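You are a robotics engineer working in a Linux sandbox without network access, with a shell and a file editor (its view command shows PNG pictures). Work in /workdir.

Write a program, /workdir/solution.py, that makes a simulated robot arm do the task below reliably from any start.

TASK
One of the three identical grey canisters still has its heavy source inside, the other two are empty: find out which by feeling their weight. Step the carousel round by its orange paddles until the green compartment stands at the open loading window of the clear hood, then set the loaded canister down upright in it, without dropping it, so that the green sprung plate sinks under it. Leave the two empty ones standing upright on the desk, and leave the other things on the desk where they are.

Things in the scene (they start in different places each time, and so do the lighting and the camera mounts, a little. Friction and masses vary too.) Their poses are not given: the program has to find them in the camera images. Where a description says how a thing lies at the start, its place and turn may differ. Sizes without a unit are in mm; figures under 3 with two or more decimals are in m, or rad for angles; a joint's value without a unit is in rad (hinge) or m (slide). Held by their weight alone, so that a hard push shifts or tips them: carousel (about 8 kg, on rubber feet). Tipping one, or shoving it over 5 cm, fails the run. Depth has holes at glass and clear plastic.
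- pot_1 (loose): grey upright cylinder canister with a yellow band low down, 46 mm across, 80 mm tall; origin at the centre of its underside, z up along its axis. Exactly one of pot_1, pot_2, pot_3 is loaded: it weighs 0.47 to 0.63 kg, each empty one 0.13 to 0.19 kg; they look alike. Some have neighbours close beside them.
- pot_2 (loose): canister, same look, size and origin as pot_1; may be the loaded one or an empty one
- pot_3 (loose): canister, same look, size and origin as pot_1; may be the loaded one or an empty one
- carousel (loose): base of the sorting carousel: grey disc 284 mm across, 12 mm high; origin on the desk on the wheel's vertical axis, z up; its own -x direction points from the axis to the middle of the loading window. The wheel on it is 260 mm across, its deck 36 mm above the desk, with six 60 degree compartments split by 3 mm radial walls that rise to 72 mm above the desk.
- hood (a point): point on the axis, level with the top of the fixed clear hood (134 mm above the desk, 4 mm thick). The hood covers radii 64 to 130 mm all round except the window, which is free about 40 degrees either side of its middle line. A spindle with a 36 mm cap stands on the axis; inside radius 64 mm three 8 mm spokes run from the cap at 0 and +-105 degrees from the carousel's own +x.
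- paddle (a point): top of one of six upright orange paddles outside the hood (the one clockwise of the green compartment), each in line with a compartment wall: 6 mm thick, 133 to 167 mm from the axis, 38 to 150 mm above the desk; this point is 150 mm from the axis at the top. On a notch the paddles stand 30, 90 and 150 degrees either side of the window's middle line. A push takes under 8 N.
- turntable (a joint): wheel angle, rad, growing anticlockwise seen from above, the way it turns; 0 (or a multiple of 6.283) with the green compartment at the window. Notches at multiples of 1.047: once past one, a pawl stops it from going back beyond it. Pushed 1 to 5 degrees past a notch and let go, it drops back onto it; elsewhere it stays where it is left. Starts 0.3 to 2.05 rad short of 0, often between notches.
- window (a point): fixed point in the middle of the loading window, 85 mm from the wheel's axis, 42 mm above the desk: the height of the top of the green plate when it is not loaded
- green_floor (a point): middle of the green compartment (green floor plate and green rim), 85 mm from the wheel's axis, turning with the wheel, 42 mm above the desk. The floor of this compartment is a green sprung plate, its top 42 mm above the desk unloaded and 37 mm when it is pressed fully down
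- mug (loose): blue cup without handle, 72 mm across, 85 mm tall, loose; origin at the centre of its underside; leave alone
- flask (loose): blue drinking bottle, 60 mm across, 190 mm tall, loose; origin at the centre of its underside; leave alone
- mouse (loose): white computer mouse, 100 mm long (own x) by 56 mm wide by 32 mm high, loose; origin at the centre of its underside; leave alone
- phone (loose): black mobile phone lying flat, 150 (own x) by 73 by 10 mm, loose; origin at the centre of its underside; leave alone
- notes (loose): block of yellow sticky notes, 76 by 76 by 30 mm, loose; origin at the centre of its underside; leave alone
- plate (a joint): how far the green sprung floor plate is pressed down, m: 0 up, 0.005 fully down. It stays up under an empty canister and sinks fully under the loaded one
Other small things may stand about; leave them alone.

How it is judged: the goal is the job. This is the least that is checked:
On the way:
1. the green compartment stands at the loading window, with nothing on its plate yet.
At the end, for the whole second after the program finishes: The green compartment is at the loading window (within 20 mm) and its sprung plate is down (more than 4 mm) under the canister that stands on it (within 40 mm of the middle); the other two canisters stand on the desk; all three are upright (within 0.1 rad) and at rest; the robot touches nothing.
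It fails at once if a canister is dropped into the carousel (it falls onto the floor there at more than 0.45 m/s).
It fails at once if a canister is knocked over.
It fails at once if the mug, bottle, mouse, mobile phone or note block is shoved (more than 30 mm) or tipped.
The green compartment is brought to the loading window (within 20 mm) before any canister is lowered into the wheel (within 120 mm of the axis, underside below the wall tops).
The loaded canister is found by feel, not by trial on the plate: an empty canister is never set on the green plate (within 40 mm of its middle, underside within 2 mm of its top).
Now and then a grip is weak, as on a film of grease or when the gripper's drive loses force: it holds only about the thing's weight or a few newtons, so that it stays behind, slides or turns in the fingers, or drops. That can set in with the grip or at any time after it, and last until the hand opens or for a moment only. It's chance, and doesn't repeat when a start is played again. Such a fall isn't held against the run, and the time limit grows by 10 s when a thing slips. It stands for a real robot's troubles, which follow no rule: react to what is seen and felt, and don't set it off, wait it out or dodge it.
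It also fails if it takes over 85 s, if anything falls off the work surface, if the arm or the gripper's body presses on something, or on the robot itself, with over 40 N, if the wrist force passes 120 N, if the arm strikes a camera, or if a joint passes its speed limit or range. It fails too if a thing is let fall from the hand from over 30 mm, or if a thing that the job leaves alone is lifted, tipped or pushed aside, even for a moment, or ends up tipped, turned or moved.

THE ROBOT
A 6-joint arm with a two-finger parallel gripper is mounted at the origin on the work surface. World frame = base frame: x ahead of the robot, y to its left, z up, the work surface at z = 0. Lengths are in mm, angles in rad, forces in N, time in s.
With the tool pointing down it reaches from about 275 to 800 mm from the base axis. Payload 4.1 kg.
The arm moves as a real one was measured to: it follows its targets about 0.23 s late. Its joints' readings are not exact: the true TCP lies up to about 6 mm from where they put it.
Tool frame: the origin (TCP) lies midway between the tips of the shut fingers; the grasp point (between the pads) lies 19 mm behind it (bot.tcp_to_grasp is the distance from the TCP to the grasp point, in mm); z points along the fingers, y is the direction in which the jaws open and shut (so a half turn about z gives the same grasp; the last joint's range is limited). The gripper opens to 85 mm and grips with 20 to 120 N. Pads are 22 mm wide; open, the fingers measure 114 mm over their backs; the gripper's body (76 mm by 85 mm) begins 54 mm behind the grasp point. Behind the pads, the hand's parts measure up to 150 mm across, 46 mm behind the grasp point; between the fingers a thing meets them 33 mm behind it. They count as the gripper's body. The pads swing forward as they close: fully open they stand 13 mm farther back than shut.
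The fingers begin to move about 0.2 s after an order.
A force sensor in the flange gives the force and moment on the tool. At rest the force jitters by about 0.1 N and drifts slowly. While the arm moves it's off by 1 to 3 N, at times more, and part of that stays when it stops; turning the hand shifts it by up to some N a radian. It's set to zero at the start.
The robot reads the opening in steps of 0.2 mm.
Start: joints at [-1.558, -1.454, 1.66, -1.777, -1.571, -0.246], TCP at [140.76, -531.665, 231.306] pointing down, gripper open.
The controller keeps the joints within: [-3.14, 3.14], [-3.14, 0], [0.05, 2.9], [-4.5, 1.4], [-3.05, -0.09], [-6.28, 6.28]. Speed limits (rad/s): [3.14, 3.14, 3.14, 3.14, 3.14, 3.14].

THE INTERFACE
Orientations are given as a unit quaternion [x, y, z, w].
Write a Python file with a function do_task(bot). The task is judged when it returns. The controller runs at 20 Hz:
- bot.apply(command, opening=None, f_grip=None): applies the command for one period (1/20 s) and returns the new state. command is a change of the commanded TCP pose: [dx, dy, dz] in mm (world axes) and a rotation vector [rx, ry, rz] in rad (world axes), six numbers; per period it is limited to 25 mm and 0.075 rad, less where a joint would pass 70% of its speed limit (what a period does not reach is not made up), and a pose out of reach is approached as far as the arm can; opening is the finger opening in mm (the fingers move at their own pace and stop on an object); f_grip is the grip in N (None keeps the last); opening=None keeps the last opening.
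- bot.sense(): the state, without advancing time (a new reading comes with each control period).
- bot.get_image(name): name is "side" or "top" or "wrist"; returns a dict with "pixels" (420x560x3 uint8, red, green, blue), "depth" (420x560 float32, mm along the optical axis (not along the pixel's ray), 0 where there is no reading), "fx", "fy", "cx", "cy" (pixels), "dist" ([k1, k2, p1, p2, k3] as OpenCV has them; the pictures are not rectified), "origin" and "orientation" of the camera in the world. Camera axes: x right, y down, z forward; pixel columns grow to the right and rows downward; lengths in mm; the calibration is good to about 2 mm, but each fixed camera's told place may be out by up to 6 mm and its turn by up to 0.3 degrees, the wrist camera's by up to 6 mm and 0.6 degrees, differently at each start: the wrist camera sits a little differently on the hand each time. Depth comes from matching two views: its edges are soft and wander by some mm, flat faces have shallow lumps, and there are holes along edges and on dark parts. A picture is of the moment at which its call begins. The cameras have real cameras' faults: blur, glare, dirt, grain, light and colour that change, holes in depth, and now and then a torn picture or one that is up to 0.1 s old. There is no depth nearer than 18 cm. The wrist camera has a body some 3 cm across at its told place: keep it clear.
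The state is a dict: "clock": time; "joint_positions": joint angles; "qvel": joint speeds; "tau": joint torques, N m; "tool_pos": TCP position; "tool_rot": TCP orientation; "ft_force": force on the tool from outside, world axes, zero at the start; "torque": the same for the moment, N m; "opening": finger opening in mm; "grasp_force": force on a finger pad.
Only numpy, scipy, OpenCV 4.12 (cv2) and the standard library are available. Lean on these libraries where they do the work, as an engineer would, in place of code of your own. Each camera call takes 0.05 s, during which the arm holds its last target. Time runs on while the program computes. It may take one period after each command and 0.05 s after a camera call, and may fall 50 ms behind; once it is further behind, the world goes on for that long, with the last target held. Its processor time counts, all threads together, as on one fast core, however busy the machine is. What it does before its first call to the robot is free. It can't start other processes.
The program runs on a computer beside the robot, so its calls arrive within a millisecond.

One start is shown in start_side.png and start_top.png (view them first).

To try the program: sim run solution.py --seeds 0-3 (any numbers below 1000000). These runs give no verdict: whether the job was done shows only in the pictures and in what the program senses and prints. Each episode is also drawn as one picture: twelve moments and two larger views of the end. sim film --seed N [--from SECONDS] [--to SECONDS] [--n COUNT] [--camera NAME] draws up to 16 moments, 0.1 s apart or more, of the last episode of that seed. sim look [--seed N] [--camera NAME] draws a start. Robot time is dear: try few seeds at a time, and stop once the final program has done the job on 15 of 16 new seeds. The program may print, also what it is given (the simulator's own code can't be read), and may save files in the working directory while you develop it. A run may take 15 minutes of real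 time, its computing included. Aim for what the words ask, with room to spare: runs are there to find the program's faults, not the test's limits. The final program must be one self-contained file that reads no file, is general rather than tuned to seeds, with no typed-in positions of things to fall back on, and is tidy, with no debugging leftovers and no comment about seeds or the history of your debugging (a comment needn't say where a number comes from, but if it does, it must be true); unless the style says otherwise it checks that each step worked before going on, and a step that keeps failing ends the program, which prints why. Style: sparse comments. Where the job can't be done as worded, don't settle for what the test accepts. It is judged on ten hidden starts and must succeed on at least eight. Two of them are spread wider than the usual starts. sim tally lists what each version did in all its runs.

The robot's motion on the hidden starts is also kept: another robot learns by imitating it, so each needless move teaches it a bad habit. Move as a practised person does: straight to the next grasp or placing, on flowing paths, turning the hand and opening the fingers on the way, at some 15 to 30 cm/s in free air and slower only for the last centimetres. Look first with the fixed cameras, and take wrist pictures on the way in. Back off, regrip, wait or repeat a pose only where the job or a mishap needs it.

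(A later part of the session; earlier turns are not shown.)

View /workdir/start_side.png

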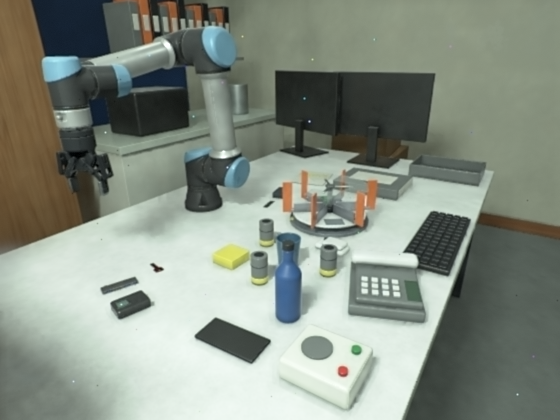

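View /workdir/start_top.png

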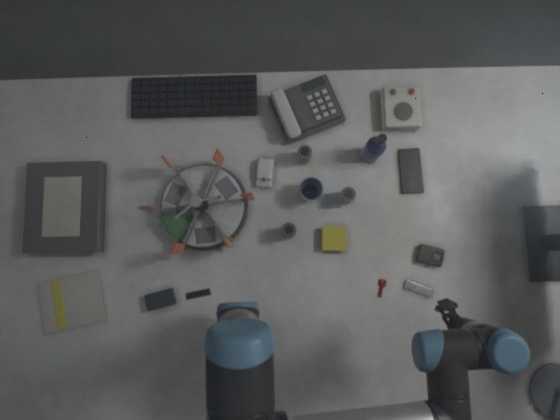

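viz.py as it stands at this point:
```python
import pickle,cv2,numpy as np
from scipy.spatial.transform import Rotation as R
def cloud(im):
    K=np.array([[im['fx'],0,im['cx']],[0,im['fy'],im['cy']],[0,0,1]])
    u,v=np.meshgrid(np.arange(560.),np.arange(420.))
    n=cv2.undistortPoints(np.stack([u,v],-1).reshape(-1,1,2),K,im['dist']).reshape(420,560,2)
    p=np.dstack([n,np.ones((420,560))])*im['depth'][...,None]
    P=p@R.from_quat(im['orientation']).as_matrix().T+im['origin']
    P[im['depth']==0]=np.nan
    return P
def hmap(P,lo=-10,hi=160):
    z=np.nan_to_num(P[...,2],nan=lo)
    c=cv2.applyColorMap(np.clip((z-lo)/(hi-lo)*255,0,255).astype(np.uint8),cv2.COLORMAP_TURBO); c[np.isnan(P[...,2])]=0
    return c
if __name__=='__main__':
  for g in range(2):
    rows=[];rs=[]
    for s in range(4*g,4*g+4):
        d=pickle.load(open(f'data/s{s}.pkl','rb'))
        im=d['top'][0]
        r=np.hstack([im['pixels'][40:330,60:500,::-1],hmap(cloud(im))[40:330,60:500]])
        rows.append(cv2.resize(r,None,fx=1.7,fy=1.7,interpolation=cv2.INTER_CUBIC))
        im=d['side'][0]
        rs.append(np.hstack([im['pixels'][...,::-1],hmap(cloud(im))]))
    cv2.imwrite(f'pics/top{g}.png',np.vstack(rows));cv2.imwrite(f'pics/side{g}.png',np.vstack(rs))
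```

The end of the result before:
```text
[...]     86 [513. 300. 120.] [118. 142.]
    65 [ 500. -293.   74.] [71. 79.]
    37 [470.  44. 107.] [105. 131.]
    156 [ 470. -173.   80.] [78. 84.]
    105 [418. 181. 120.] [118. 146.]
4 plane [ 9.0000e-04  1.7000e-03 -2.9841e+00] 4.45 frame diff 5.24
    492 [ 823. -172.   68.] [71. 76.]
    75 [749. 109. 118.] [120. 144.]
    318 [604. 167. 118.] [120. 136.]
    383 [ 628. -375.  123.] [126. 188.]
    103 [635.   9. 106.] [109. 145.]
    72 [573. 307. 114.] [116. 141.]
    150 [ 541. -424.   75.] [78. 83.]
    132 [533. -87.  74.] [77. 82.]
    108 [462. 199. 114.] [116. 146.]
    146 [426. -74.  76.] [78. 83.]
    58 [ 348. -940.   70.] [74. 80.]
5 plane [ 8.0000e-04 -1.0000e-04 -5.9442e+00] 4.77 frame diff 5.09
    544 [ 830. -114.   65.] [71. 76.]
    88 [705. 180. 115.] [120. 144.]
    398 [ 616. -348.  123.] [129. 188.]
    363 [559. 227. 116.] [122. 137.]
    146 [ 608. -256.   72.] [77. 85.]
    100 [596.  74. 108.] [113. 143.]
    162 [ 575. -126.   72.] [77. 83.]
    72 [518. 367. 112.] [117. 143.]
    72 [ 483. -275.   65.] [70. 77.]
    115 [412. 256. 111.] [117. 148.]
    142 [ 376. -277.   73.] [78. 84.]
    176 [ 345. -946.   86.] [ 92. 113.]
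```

```bash
cd /workdir; cat > ex1.py <<'E'
import pickle,numpy as np
from scipy.spatial.transform import Rotation as R
def down(yaw): return R.from_euler('z',yaw)*R.from_euler('x',np.pi)
def do_task(bot):
    s=bot.sense(); st={'p':s['tool_pos'].copy(),'yaw':np.arctan2(*R.from_quat(s['tool_rot']).as_matrix()[1::-1,0])}
    log=[];ims={}
    def step(p,yaw,**k):
        s=bot.apply(list(p-st['p'])+[0,0,yaw-st['yaw']],**k); st['p']=np.array(p,float); st['yaw']=yaw
        log.append((dict(s),st['p'].copy(),yaw)); return s
    def move(p,yaw,T,wait=8,pics=None,**k):
        p0,y0=st['p'].copy(),st['yaw'];n=int(T*20)
        for i in range(1,n+1):
            u=i/n;u=u*u*(3-2*u); step(p0+(np.array(p)-p0)*u,y0+(yaw-y0)*u,**k)
            if pics and i%4==0: pic(pics+str(i))
        for i in range(wait): step(st['p'],yaw,**k)
    def pic(n,c='wrist'):
        s=bot.sense(); ims[n]=(bot.get_image(c),dict(s))
    print(st)
    pic('start')
    move([593,-137,250],-1.57,2.8); pic('a')
    move([593,-137,140],-1.57,1,pics='d'); pic('b')
    move([593,-137,46],-1.57,1); pic('c')
    move([593,-137,46],-1.57,.05,wait=25,opening=0,f_grip=60); pic('g')
    move([593,-137,61],-1.57,.4,wait=25); pic('h')
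    move([593,-137,45],-1.57,.6,wait=10)
    move([593,-137,45],-1.57,.05,wait=15,opening=85)
    move([593,-137,250],-1.57,1,wait=0)
    move([490,235,260],-3.49,2.5,pics='m'); pic('e'); pic('et','top');pic('es','side')
    move([490,235,190],-3.49,1,opening=0,wait=20); pic('f')
    pickle.dump((log,ims),open('data/ex1.pkl','wb'))
E
sim run ex1.py --seeds 0; cat > v1.py <<'E'
from viz import *
log,ims=pickle.load(open('data/ex1.pkl','rb'))
np.set_printoptions(precision=2,suppress=True,linewidth=200)
rows=[np.hstack([ims[k][0]['pixels'][...,::-1],hmap(cloud(ims[k][0]))]) for k in ['start','a','b','c','h','e','f','et']]
cv2.imwrite('pics/w0.png',np.vstack(rows[:4]));cv2.imwrite('pics/w1.png',np.vstack(rows[4:]))
for s,p,y in log[40:230:2]: print(round(s['clock'],2),p,s['tool_pos'],s['ft_force'],s['torque'],round(s['opening'],1),round(s['grasp_force'],1))
for k,(im,s) in ims.items():
    Rt=R.from_quat(s['tool_rot']); print(k,Rt.inv().apply(im['origin']-s['tool_pos']),(Rt.inv()*R.from_quat(im['orientation'])).as_rotvec())
E
python3 v1.py
```

View /workdir/pics/w0.png

View /workdir/pics/w1.png

```text
seed 0: ran (19.4 s)
  peaks (forces smoothed over 0.04 s; joint_speed as a share of its limit): {'wrist_N': 16.05, 'joint_speed': 0.42}
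  printed:
    {'p': array([ 140.75174476, -531.65932961,  231.29605395]), 'yaw': np.float64(-1.3119839999483434)}
seed 0 drawn, picture: /workdir/pics/film_9_0.png
1 run
2.1 [ 513.04 -206.78  246.69] [ 466.78 -249.42  244.97] [ 0.83 -0.54  0.55] [-0.01 -0.06 -0.02] 85.4 0.0
2.2 [ 531.2  -190.93  247.44] [ 487.89 -230.82  245.88] [-0.18 -0.53 -0.21] [ 0.02 -0.05  0.  ] 85.4 0.0
2.3 [ 547.51 -176.7   248.12] [ 507.7  -213.33  246.72] [1.32 0.68 0.45] [ 0.02 -0.08  0.01] 85.4 0.0
2.4 [ 561.71 -164.3   248.71] [ 525.95 -197.16  247.48] [ 1.64 -0.47 -1.09] [ 0.01 -0.07 -0.  ] 85.4 0.0
2.5 [ 573.57 -153.96  249.2 ] [ 542.42 -182.53  248.13] [ 1.28 -0.56 -0.65] [ 0.01 -0.08 -0.01] 85.4 0.0
2.6 [ 582.83 -145.88  249.58] [ 556.86 -169.65  248.7 ] [ 1.41 -1.29 -0.56] [ 0.01 -0.09 -0.  ] 85.4 0.0
2.7 [ 589.25 -140.28  249.84] [ 569.01 -158.76  249.16] [ 1.77  0.13 -1.19] [ 0.01 -0.09 -0.01] 85.4 0.0
2.8 [ 592.57 -137.37  249.98] [ 578.62 -150.11  249.5 ] [ 2.6  -0.76 -1.09] [ 0.01 -0.12 -0.  ] 85.4 0.0
2.9 [ 593. -137.  250.] [ 585.45 -143.91  249.73] [ 2.55 -0.87 -0.05] [ 0.02 -0.12  0.01] 85.4 0.0
3.0 [ 593. -137.  250.] [ 589.46 -140.23  249.88] [ 1.76 -1.32 -0.36] [ 0.01 -0.1  -0.  ] 85.4 0.0
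3.1 [ 593. -137.  250.] [ 591.44 -138.43  249.93] [ 2.32 -0.28 -0.26] [-0.   -0.09 -0.  ] 85.4 0.0
3.2 [ 593. -137.  250.] [ 592.33 -137.63  249.98] [ 1.64 -1.2  -0.32] [-0.03 -0.07 -0.01] 85.4 0.0
3.35 [ 593.  -137.   249.2] [ 592.82 -137.18  250.  ] [ 1.64 -1.05  0.09] [-0.02 -0.07 -0.01] 85.4 0.0
3.45 [ 593.   -137.    243.32] [ 592.96 -137.08  249.71] [ 1.36 -0.86  0.33] [-0.03 -0.06 -0.01] 85.4 0.0
3.6 [ 593.   -137.    232.81] [ 593.03 -137.05  245.37] [ 1.45 -0.72 -0.79] [-0.02 -0.06  0.  ] 85.4 0.0
3.7 [ 593.   -137.    219.01] [ 593.12 -137.06  240.32] [ 1.95 -0.72  0.71] [-0.02 -0.08 -0.  ] 85.4 0.0
3.85 [ 593.   -137.    203.22] [ 593.18 -137.09  226.49] [ 2.24 -0.86  0.16] [-0.01 -0.08  0.  ] 85.4 0.0
3.95 [ 593.   -137.    186.78] [ 593.24 -137.13  216.37] [ 1.89 -0.28  0.24] [-0.02 -0.07  0.  ] 85.4 0.0
4.1 [ 593.   -137.    170.99] [ 593.29 -137.13  197.15] [ 2.19 -1.23 -0.43] [-0.02 -0.08  0.01] 85.4 0.0
4.2 [ 593.   -137.    157.19] [ 593.3  -137.14  185.37] [ 2.5  -0.99  1.11] [-0.01 -0.09 -0.01] 85.4 0.0
4.35 [ 593.   -137.    146.68] [ 593.22 -137.12  167.07] [ 2.03 -1.39 -1.32] [-0.02 -0.07 -0.01] 85.4 0.0
4.45 [ 593.  -137.   140.8] [ 593.17 -137.09  157.54] [ 2.43 -0.33 -0.53] [-0.02 -0.1  -0.  ] 85.4 0.0
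4.6 [ 593. -137.  140.] [ 593.05 -137.03  146.75] [ 2.2  -0.24 -0.2 ] [-0.02 -0.08 -0.  ] 85.4 0.0
4.7 [ 593. -137.  140.] [ 593.02 -137.03  143.11] [ 1.78 -0.56  0.26] [-0.01 -0.09  0.  ] 85.4 0.0
4.8 [ 593. -137.  140.] [ 593.   -136.99  141.36] [ 1.84 -0.54 -0.31] [-0.01 -0.07 -0.  ] 85.4 0.0
4.9 [ 593. -137.  140.] [ 593.   -137.01  140.59] [ 2.02 -0.53 -0.1 ] [-0.01 -0.07  0.  ] 85.4 0.0
5.05 [ 593.   -137.    139.32] [ 593.01 -137.01  140.18] [ 1.68 -0.57  0.03] [-0.02 -0.08  0.  ] 85.4 0.0
5.15 [ 593.   -137.    134.29] [ 593.04 -137.02  139.84] [ 1.31 -0.76  0.  ] [-0.02 -0.08 -0.  ] 85.4 0.0
5.25 [ 593.   -137.    125.31] [ 593.09 -137.06  137.9 ] [ 1.74 -1.6   0.63] [-0.02 -0.08 -0.  ] 85.4 0.0
5.35 [ 593.   -137.    113.52] [ 593.13 -137.06  133.01] [ 2.09 -0.32  1.44] [-0.02 -0.09 -0.  ] 85.4 0.0
5.45 [ 593.   -137.    100.03] [ 593.2  -137.1   125.05] [ 1.64 -0.47  0.89] [-0.   -0.09  0.  ] 85.4 0.0
5.55 [ 593.   -137.     85.97] [ 593.25 -137.11  114.37] [1.98 0.12 1.62] [ 0.   -0.08  0.01] 85.4 0.0
5.65 [ 593.   -137.     72.48] [ 593.29 -137.15  102.05] [ 1.36 -0.62  0.91] [-0.03 -0.08 -0.01] 85.4 0.0
5.75 [ 593.   -137.     60.69] [ 593.31 -137.14   88.96] [ 2.23 -0.89  0.53] [ 0.01 -0.1   0.  ] 85.4 0.0
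5.85 [ 593.   -137.     51.71] [ 593.26 -137.13   76.16] [ 2.23 -0.71 -0.29] [-0.   -0.09  0.01] 85.4 0.0
5.95 [ 593.   -137.     46.68] [ 593.18 -137.11   64.83] [ 2.97 -0.56  0.25] [-0.01 -0.09  0.  ] 85.4 0.0
6.05 [ 593. -137.   46.] [ 593.09 -137.05   56.14] [ 1.87 -0.52 -0.05] [-0.01 -0.07  0.  ] 85.4 0.0
6.15 [ 593. -137.   46.] [ 593.03 -137.02   50.76] [ 2.14 -0.32  0.16] [ 0.   -0.09  0.01] 85.4 0.0
6.25 [ 593. -137.   46.] [ 592.99 -137.01   48.09] [ 1.74 -0.69 -0.06] [-0.01 -0.08  0.  ] 85.4 0.0
6.35 [ 593. -137.   46.] [ 593.  -137.    46.9] [ 2.12 -0.24  0.35] [ 0.   -0.09 -0.01] 85.4 0.0
6.5 [ 593. -137.   46.] [ 593.   -137.01   46.25] [ 2.   -0.34  0.37] [-0.   -0.09 -0.01] 85.4 0.0
6.6 [ 593. -137.   46.] [ 593.01 -137.01   46.12] [ 2.02 -0.59  0.39] [-0.02 -0.09  0.02] 85.4 0.0
6.7 [ 593. -137.   46.] [ 593.02 -137.01   46.07] [ 2.04 -0.3   0.36] [-0.01 -0.08  0.  ] 79.8 0.0
6.8 [ 593. -137.   46.] [ 593.02 -137.     46.04] [ 1.92 -0.24  0.49] [-0.01 -0.08 -0.  ] 66.2 0.0
6.9 [ 593. -137.   46.] [ 593.01 -137.01   46.01] [ 1.72 -0.5   0.48] [-0.   -0.08 -0.  ] 51.5 0.0
7.0 [ 593. -137.   46.] [ 593.2  -137.11   46.33] [ 1.4  -0.43  4.01] [-0.08 -0.05 -0.01] 44.6 61.7
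7.1 [ 593. -137.   46.] [ 593.2  -137.13   46.32] [ 1.33 -0.47  3.27] [-0.04 -0.05  0.01] 44.6 61.7
7.2 [ 593. -137.   46.] [ 593.19 -137.12   46.31] [ 1.36 -0.49  3.18] [-0.04 -0.06  0.  ] 44.6 61.7
7.3 [ 593. -137.   46.] [ 593.21 -137.12   46.33] [ 1.39 -0.57  3.28] [-0.04 -0.04  0.  ] 44.6 61.7
7.4 [ 593. -137.   46.] [ 593.2  -137.12   46.32] [ 1.37 -0.73  3.35] [-0.04 -0.04  0.01] 44.6 61.7
7.5 [ 593. -137.   46.] [ 593.2  -137.12   46.32] [ 1.42 -0.85  3.32] [-0.05 -0.06 -0.01] 44.6 61.7
7.6 [ 593. -137.   46.] [ 593.2  -137.12   46.32] [ 1.31 -0.71  3.36] [-0.05 -0.05 -0.  ] 44.6 61.7
7.7 [ 593. -137.   46.] [ 593.21 -137.12   46.32] [ 1.33 -0.71  3.38] [-0.04 -0.04  0.  ] 44.6 61.7
7.85 [ 593.   -137.     46.64] [ 593.2  -137.14   46.32] [ 1.33 -0.69  3.17] [-0.04 -0.05  0.  ] 44.6 61.7
7.95 [ 593.   -137.     50.75] [ 593.07 -137.06   46.41] [ 1.81 -0.46 -1.32] [-0.02 -0.12  0.  ] 44.6 61.4
8.05 [ 593.   -137.     56.25] [ 592.85 -136.94   47.67] [ 2.16  0.04 -2.35] [-0.01 -0.09 -0.  ] 44.6 61.3
8.15 [ 593.   -137.     60.36] [ 592.88 -136.95   51.  ] [ 1.55 -0.75 -2.19] [-0.02 -0.09  0.  ] 44.6 61.3
8.25 [ 593. -137.   61.] [ 592.93 -136.97   55.02] [ 1.82 -1.15 -1.76] [-0.02 -0.08 -0.01] 44.6 61.3
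8.35 [ 593. -137.   61.] [ 592.98 -136.99   58.03] [ 1.64 -1.25 -1.49] [-0.01 -0.08  0.01] 44.6 61.3
8.45 [ 593. -137.   61.] [ 592.96 -136.99   59.61] [ 1.74 -0.37 -1.73] [-0.01 -0.08  0.01] 44.6 61.3
8.55 [ 593. -137.   61.] [ 592.93 -136.95   60.29] [ 1.99 -0.38 -2.32] [-0.01 -0.09  0.  ] 44.6 61.3
8.65 [ 593. -137.   61.] [ 592.93 -136.97   60.63] [ 2.06 -0.85 -2.41] [-0.   -0.09 -0.  ] 44.6 61.3
8.75 [ 593. -137.   61.] [ 592.92 -136.96   60.75] [ 2.   -0.5  -2.44] [-0.01 -0.09 -0.01] 44.6 61.3
8.85 [ 593. -137.   61.] [ 592.92 -136.97   60.82] [ 2.09 -0.46 -2.38] [-0.01 -0.08 -0.  ] 44.6 61.3
8.95 [ 593. -137.   61.] [ 592.92 -136.97   60.84] [ 1.81 -0.39 -2.18] [-0.   -0.09  0.  ] 44.6 61.3
9.05 [ 593. -137.   61.] [ 592.9  -136.97   60.83] [ 1.95 -0.68 -2.37] [-0.02 -0.08 -0.  ] 44.6 61.3
9.15 [ 593. -137.   61.] [ 592.91 -136.96   60.85] [ 1.95 -0.63 -2.28] [ 0.   -0.08 -0.  ] 44.6 61.3
9.25 [ 593. -137.   61.] [ 592.91 -136.96   60.84] [ 1.88 -0.51 -2.14] [-0.01 -0.07 -0.  ] 44.6 61.3
9.35 [ 593. -137.   61.] [ 592.91 -136.96   60.85] [ 2.05 -0.62 -2.29] [-0.01 -0.08 -0.  ] 44.6 61.3
9.45 [ 593. -137.   61.] [ 592.91 -136.96   60.84] [ 1.97 -0.54 -2.36] [-0.   -0.08  0.  ] 44.6 61.3
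9.6 [ 593.   -137.     59.81] [ 592.91 -136.97   60.84] [ 2.03 -0.65 -2.05] [-0.01 -0.07  0.  ] 44.6 61.3
9.7 [ 593.   -137.     56.85] [ 592.93 -136.97   60.45] [ 1.99 -0.93 -1.99] [-0.02 -0.09 -0.01] 44.6 61.3
9.8 [ 593. -137.   53.] [ 592.97 -136.98   59.08] [ 2.11 -0.59 -1.58] [-0.02 -0.08  0.  ] 44.6 61.3
9.9 [ 593.   -137.     49.15] [ 592.96 -136.98   56.56] [ 1.52 -0.41 -1.33] [-0.01 -0.1  -0.  ] 44.6 61.3
10.0 [ 593.   -137.     46.19] [ 592.94 -136.96   53.32] [ 1.76 -0.44 -1.88] [-0.02 -0.08  0.01] 44.6 61.3
10.1 [ 593. -137.   45.] [ 592.91 -136.95   50.03] [ 2.41 -0.3  -0.97] [ 0.   -0.11  0.  ] 44.6 61.3
10.2 [ 593. -137.   45.] [ 592.89 -136.96   47.48] [ 1.75 -0.59 -1.98] [-0.01 -0.08  0.  ] 44.6 61.3
10.3 [ 593. -137.   45.] [ 593.01 -137.02   46.27] [-0.41 -0.04  8.08] [0.22 0.58 0.  ] 44.6 62.0
10.4 [ 593. -137.   45.] [ 593.31 -137.15   46.21] [-1.45  0.77 12.06] [ 0.32  0.83 -0.01] 44.6 62.3
10.5 [ 593. -137.   45.] [ 593.44 -137.2    46.19] [-1.84  1.17 14.28] [ 0.41  1.04 -0.01] 44.6 62.7
10.6 [ 593. -137.   45.] [ 593.46 -137.22   46.16] [-1.9   1.23 15.33] [ 0.42  1.14 -0.  ] 44.6 62.8
10.7 [ 593. -137.   45.] [ 593.48 -137.22   46.15] [-2.03  1.24 15.46] [0.44 1.17 0.  ] 44.6 62.8
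10.8 [ 593. -137.   45.] [ 593.49 -137.22   46.14] [-2.33  1.29 15.61] [ 0.44  1.21 -0.01] 44.6 62.8
10.9 [ 593. -137.   45.] [ 593.04 -137.     45.18] [ 2.05 -0.3   0.3 ] [-0.01 -0.07  0.01] 57.8 0.0
11.0 [ 593. -137.   45.] [ 593.   -137.02   45.03] [ 2.2  -0.27 -0.21] [ 0.   -0.09  0.01] 72.0 0.0
11.1 [ 593. -137.   45.] [ 593.01 -137.01   45.01] [ 2.01 -0.61  0.15] [-0.01 -0.08  0.01] 84.3 0.0
11.2 [ 593. -137.   45.] [ 593.   -137.     45.01] [ 2.02 -0.37 -0.05] [ 0.   -0.08  0.  ] 85.0 0.0
11.3 [ 593. -137.   45.] [ 593.01 -137.01   45.  ] [ 1.96 -0.4  -0.  ] [-0.01 -0.08  0.  ] 85.0 0.0
11.4 [ 593. -137.   45.] [ 593.01 -137.01   45.  ] [ 1.77 -0.47  0.18] [-0.01 -0.07  0.01] 85.0 0.0
11.5 [ 593.   -137.     50.74] [ 592.99 -136.99   45.08] [ 1.77 -0.29 -0.54] [-0.01 -0.07  0.  ] 85.0 0.0
11.6 [ 593.   -137.     66.32] [ 592.88 -136.95   46.91] [ 1.51 -0.52 -0.6 ] [-0.02 -0.07  0.  ] 85.0 0.0
11.7 [ 593.   -137.     89.28] [ 592.87 -136.95   54.04] [ 1.8  -1.01 -1.3 ] [-0.02 -0.08  0.01] 85.0 0.0
11.8 [ 593.   -137.    117.16] [ 593.07 -137.05   68.01] [ 1.95 -0.42 -1.18] [-0.   -0.09 -0.  ] 85.0 0.0
11.9 [ 593.  -137.   147.5] [ 593.45 -137.22   88.36] [ 2.79 -1.17 -1.47] [-0.01 -0.09  0.  ] 85.0 0.0
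12.0 [ 593.   -137.    177.84] [ 593.88 -137.44  113.53] [ 2.38 -1.57 -1.84] [-0.02 -0.08  0.  ] 85.0 0.0
start [  68.22   22.48 -142.4 ] [-0.22 -0.22  1.56]
a [  68.22   22.48 -142.41] [-0.22 -0.22  1.56]
d4 [  68.21   22.48 -142.4 ] [-0.22 -0.22  1.56]
d8 [  68.23   22.48 -142.38] [-0.22 -0.22  1.56]
d12 [  68.21   22.48 -142.4 ] [-0.22 -0.22  1.56]
d16 [  68.21   22.48 -146.47] [-0.22 -0.22  1.56]
d20 [  68.21   22.48 -142.38] [-0.22 -0.22  1.56]
b [  68.22   22.47 -142.51] [-0.22 -0.22  1.56]
c [  68.22   22.48 -142.38] [-0.22 -0.22  1.56]
g [  68.23   22.48 -142.41] [-0.22 -0.22  1.56]
h [  68.22   22.49 -142.4 ] [-0.22 -0.22  1.56]
m4 [  68.22   22.48 -142.39] [-0.22 -0.22  1.56]
m8 [  68.22   22.48 -142.39] [-0.22 -0.22  1.56]
m12 [  68.22   22.49 -142.39] [-0.22 -0.22  1.56]
m16 [  68.23   22.48 -142.39] [-0.22 -0.22  1.56]
m20 [  68.22   22.49 -142.38] [-0.22 -0.22  1.56]
m24 [  68.22   22.49 -142.39] [-0.22 -0.22  1.56]
m28 [  68.22   22.47 -142.39] [-0.22 -0.22  1.56]
m32 [  68.22   22.5  -142.4 ] [-0.22 -0.22  1.56]
m36 [  68.22   22.48 -142.4 ] [-0.22 -0.22  1.56]
m40 [  68.22   22.47 -142.39] [-0.22 -0.22  1.56]
m44 [  68.22   22.48 -142.39] [-0.22 -0.22  1.56]
m48 [  68.21   22.48 -142.39] [-0.22 -0.22  1.56]
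e [  68.21   22.48 -142.38] [-0.22 -0.22  1.56]
et [   57.04  -401.77 -1024.88] [ 0.1  -0.13 -1.91]
es [ -923.24 -1006.11  -281.76] [0.61 1.3  1.92]
f [  68.22   22.48 -142.39] [-0.22 -0.22  1.56]
```

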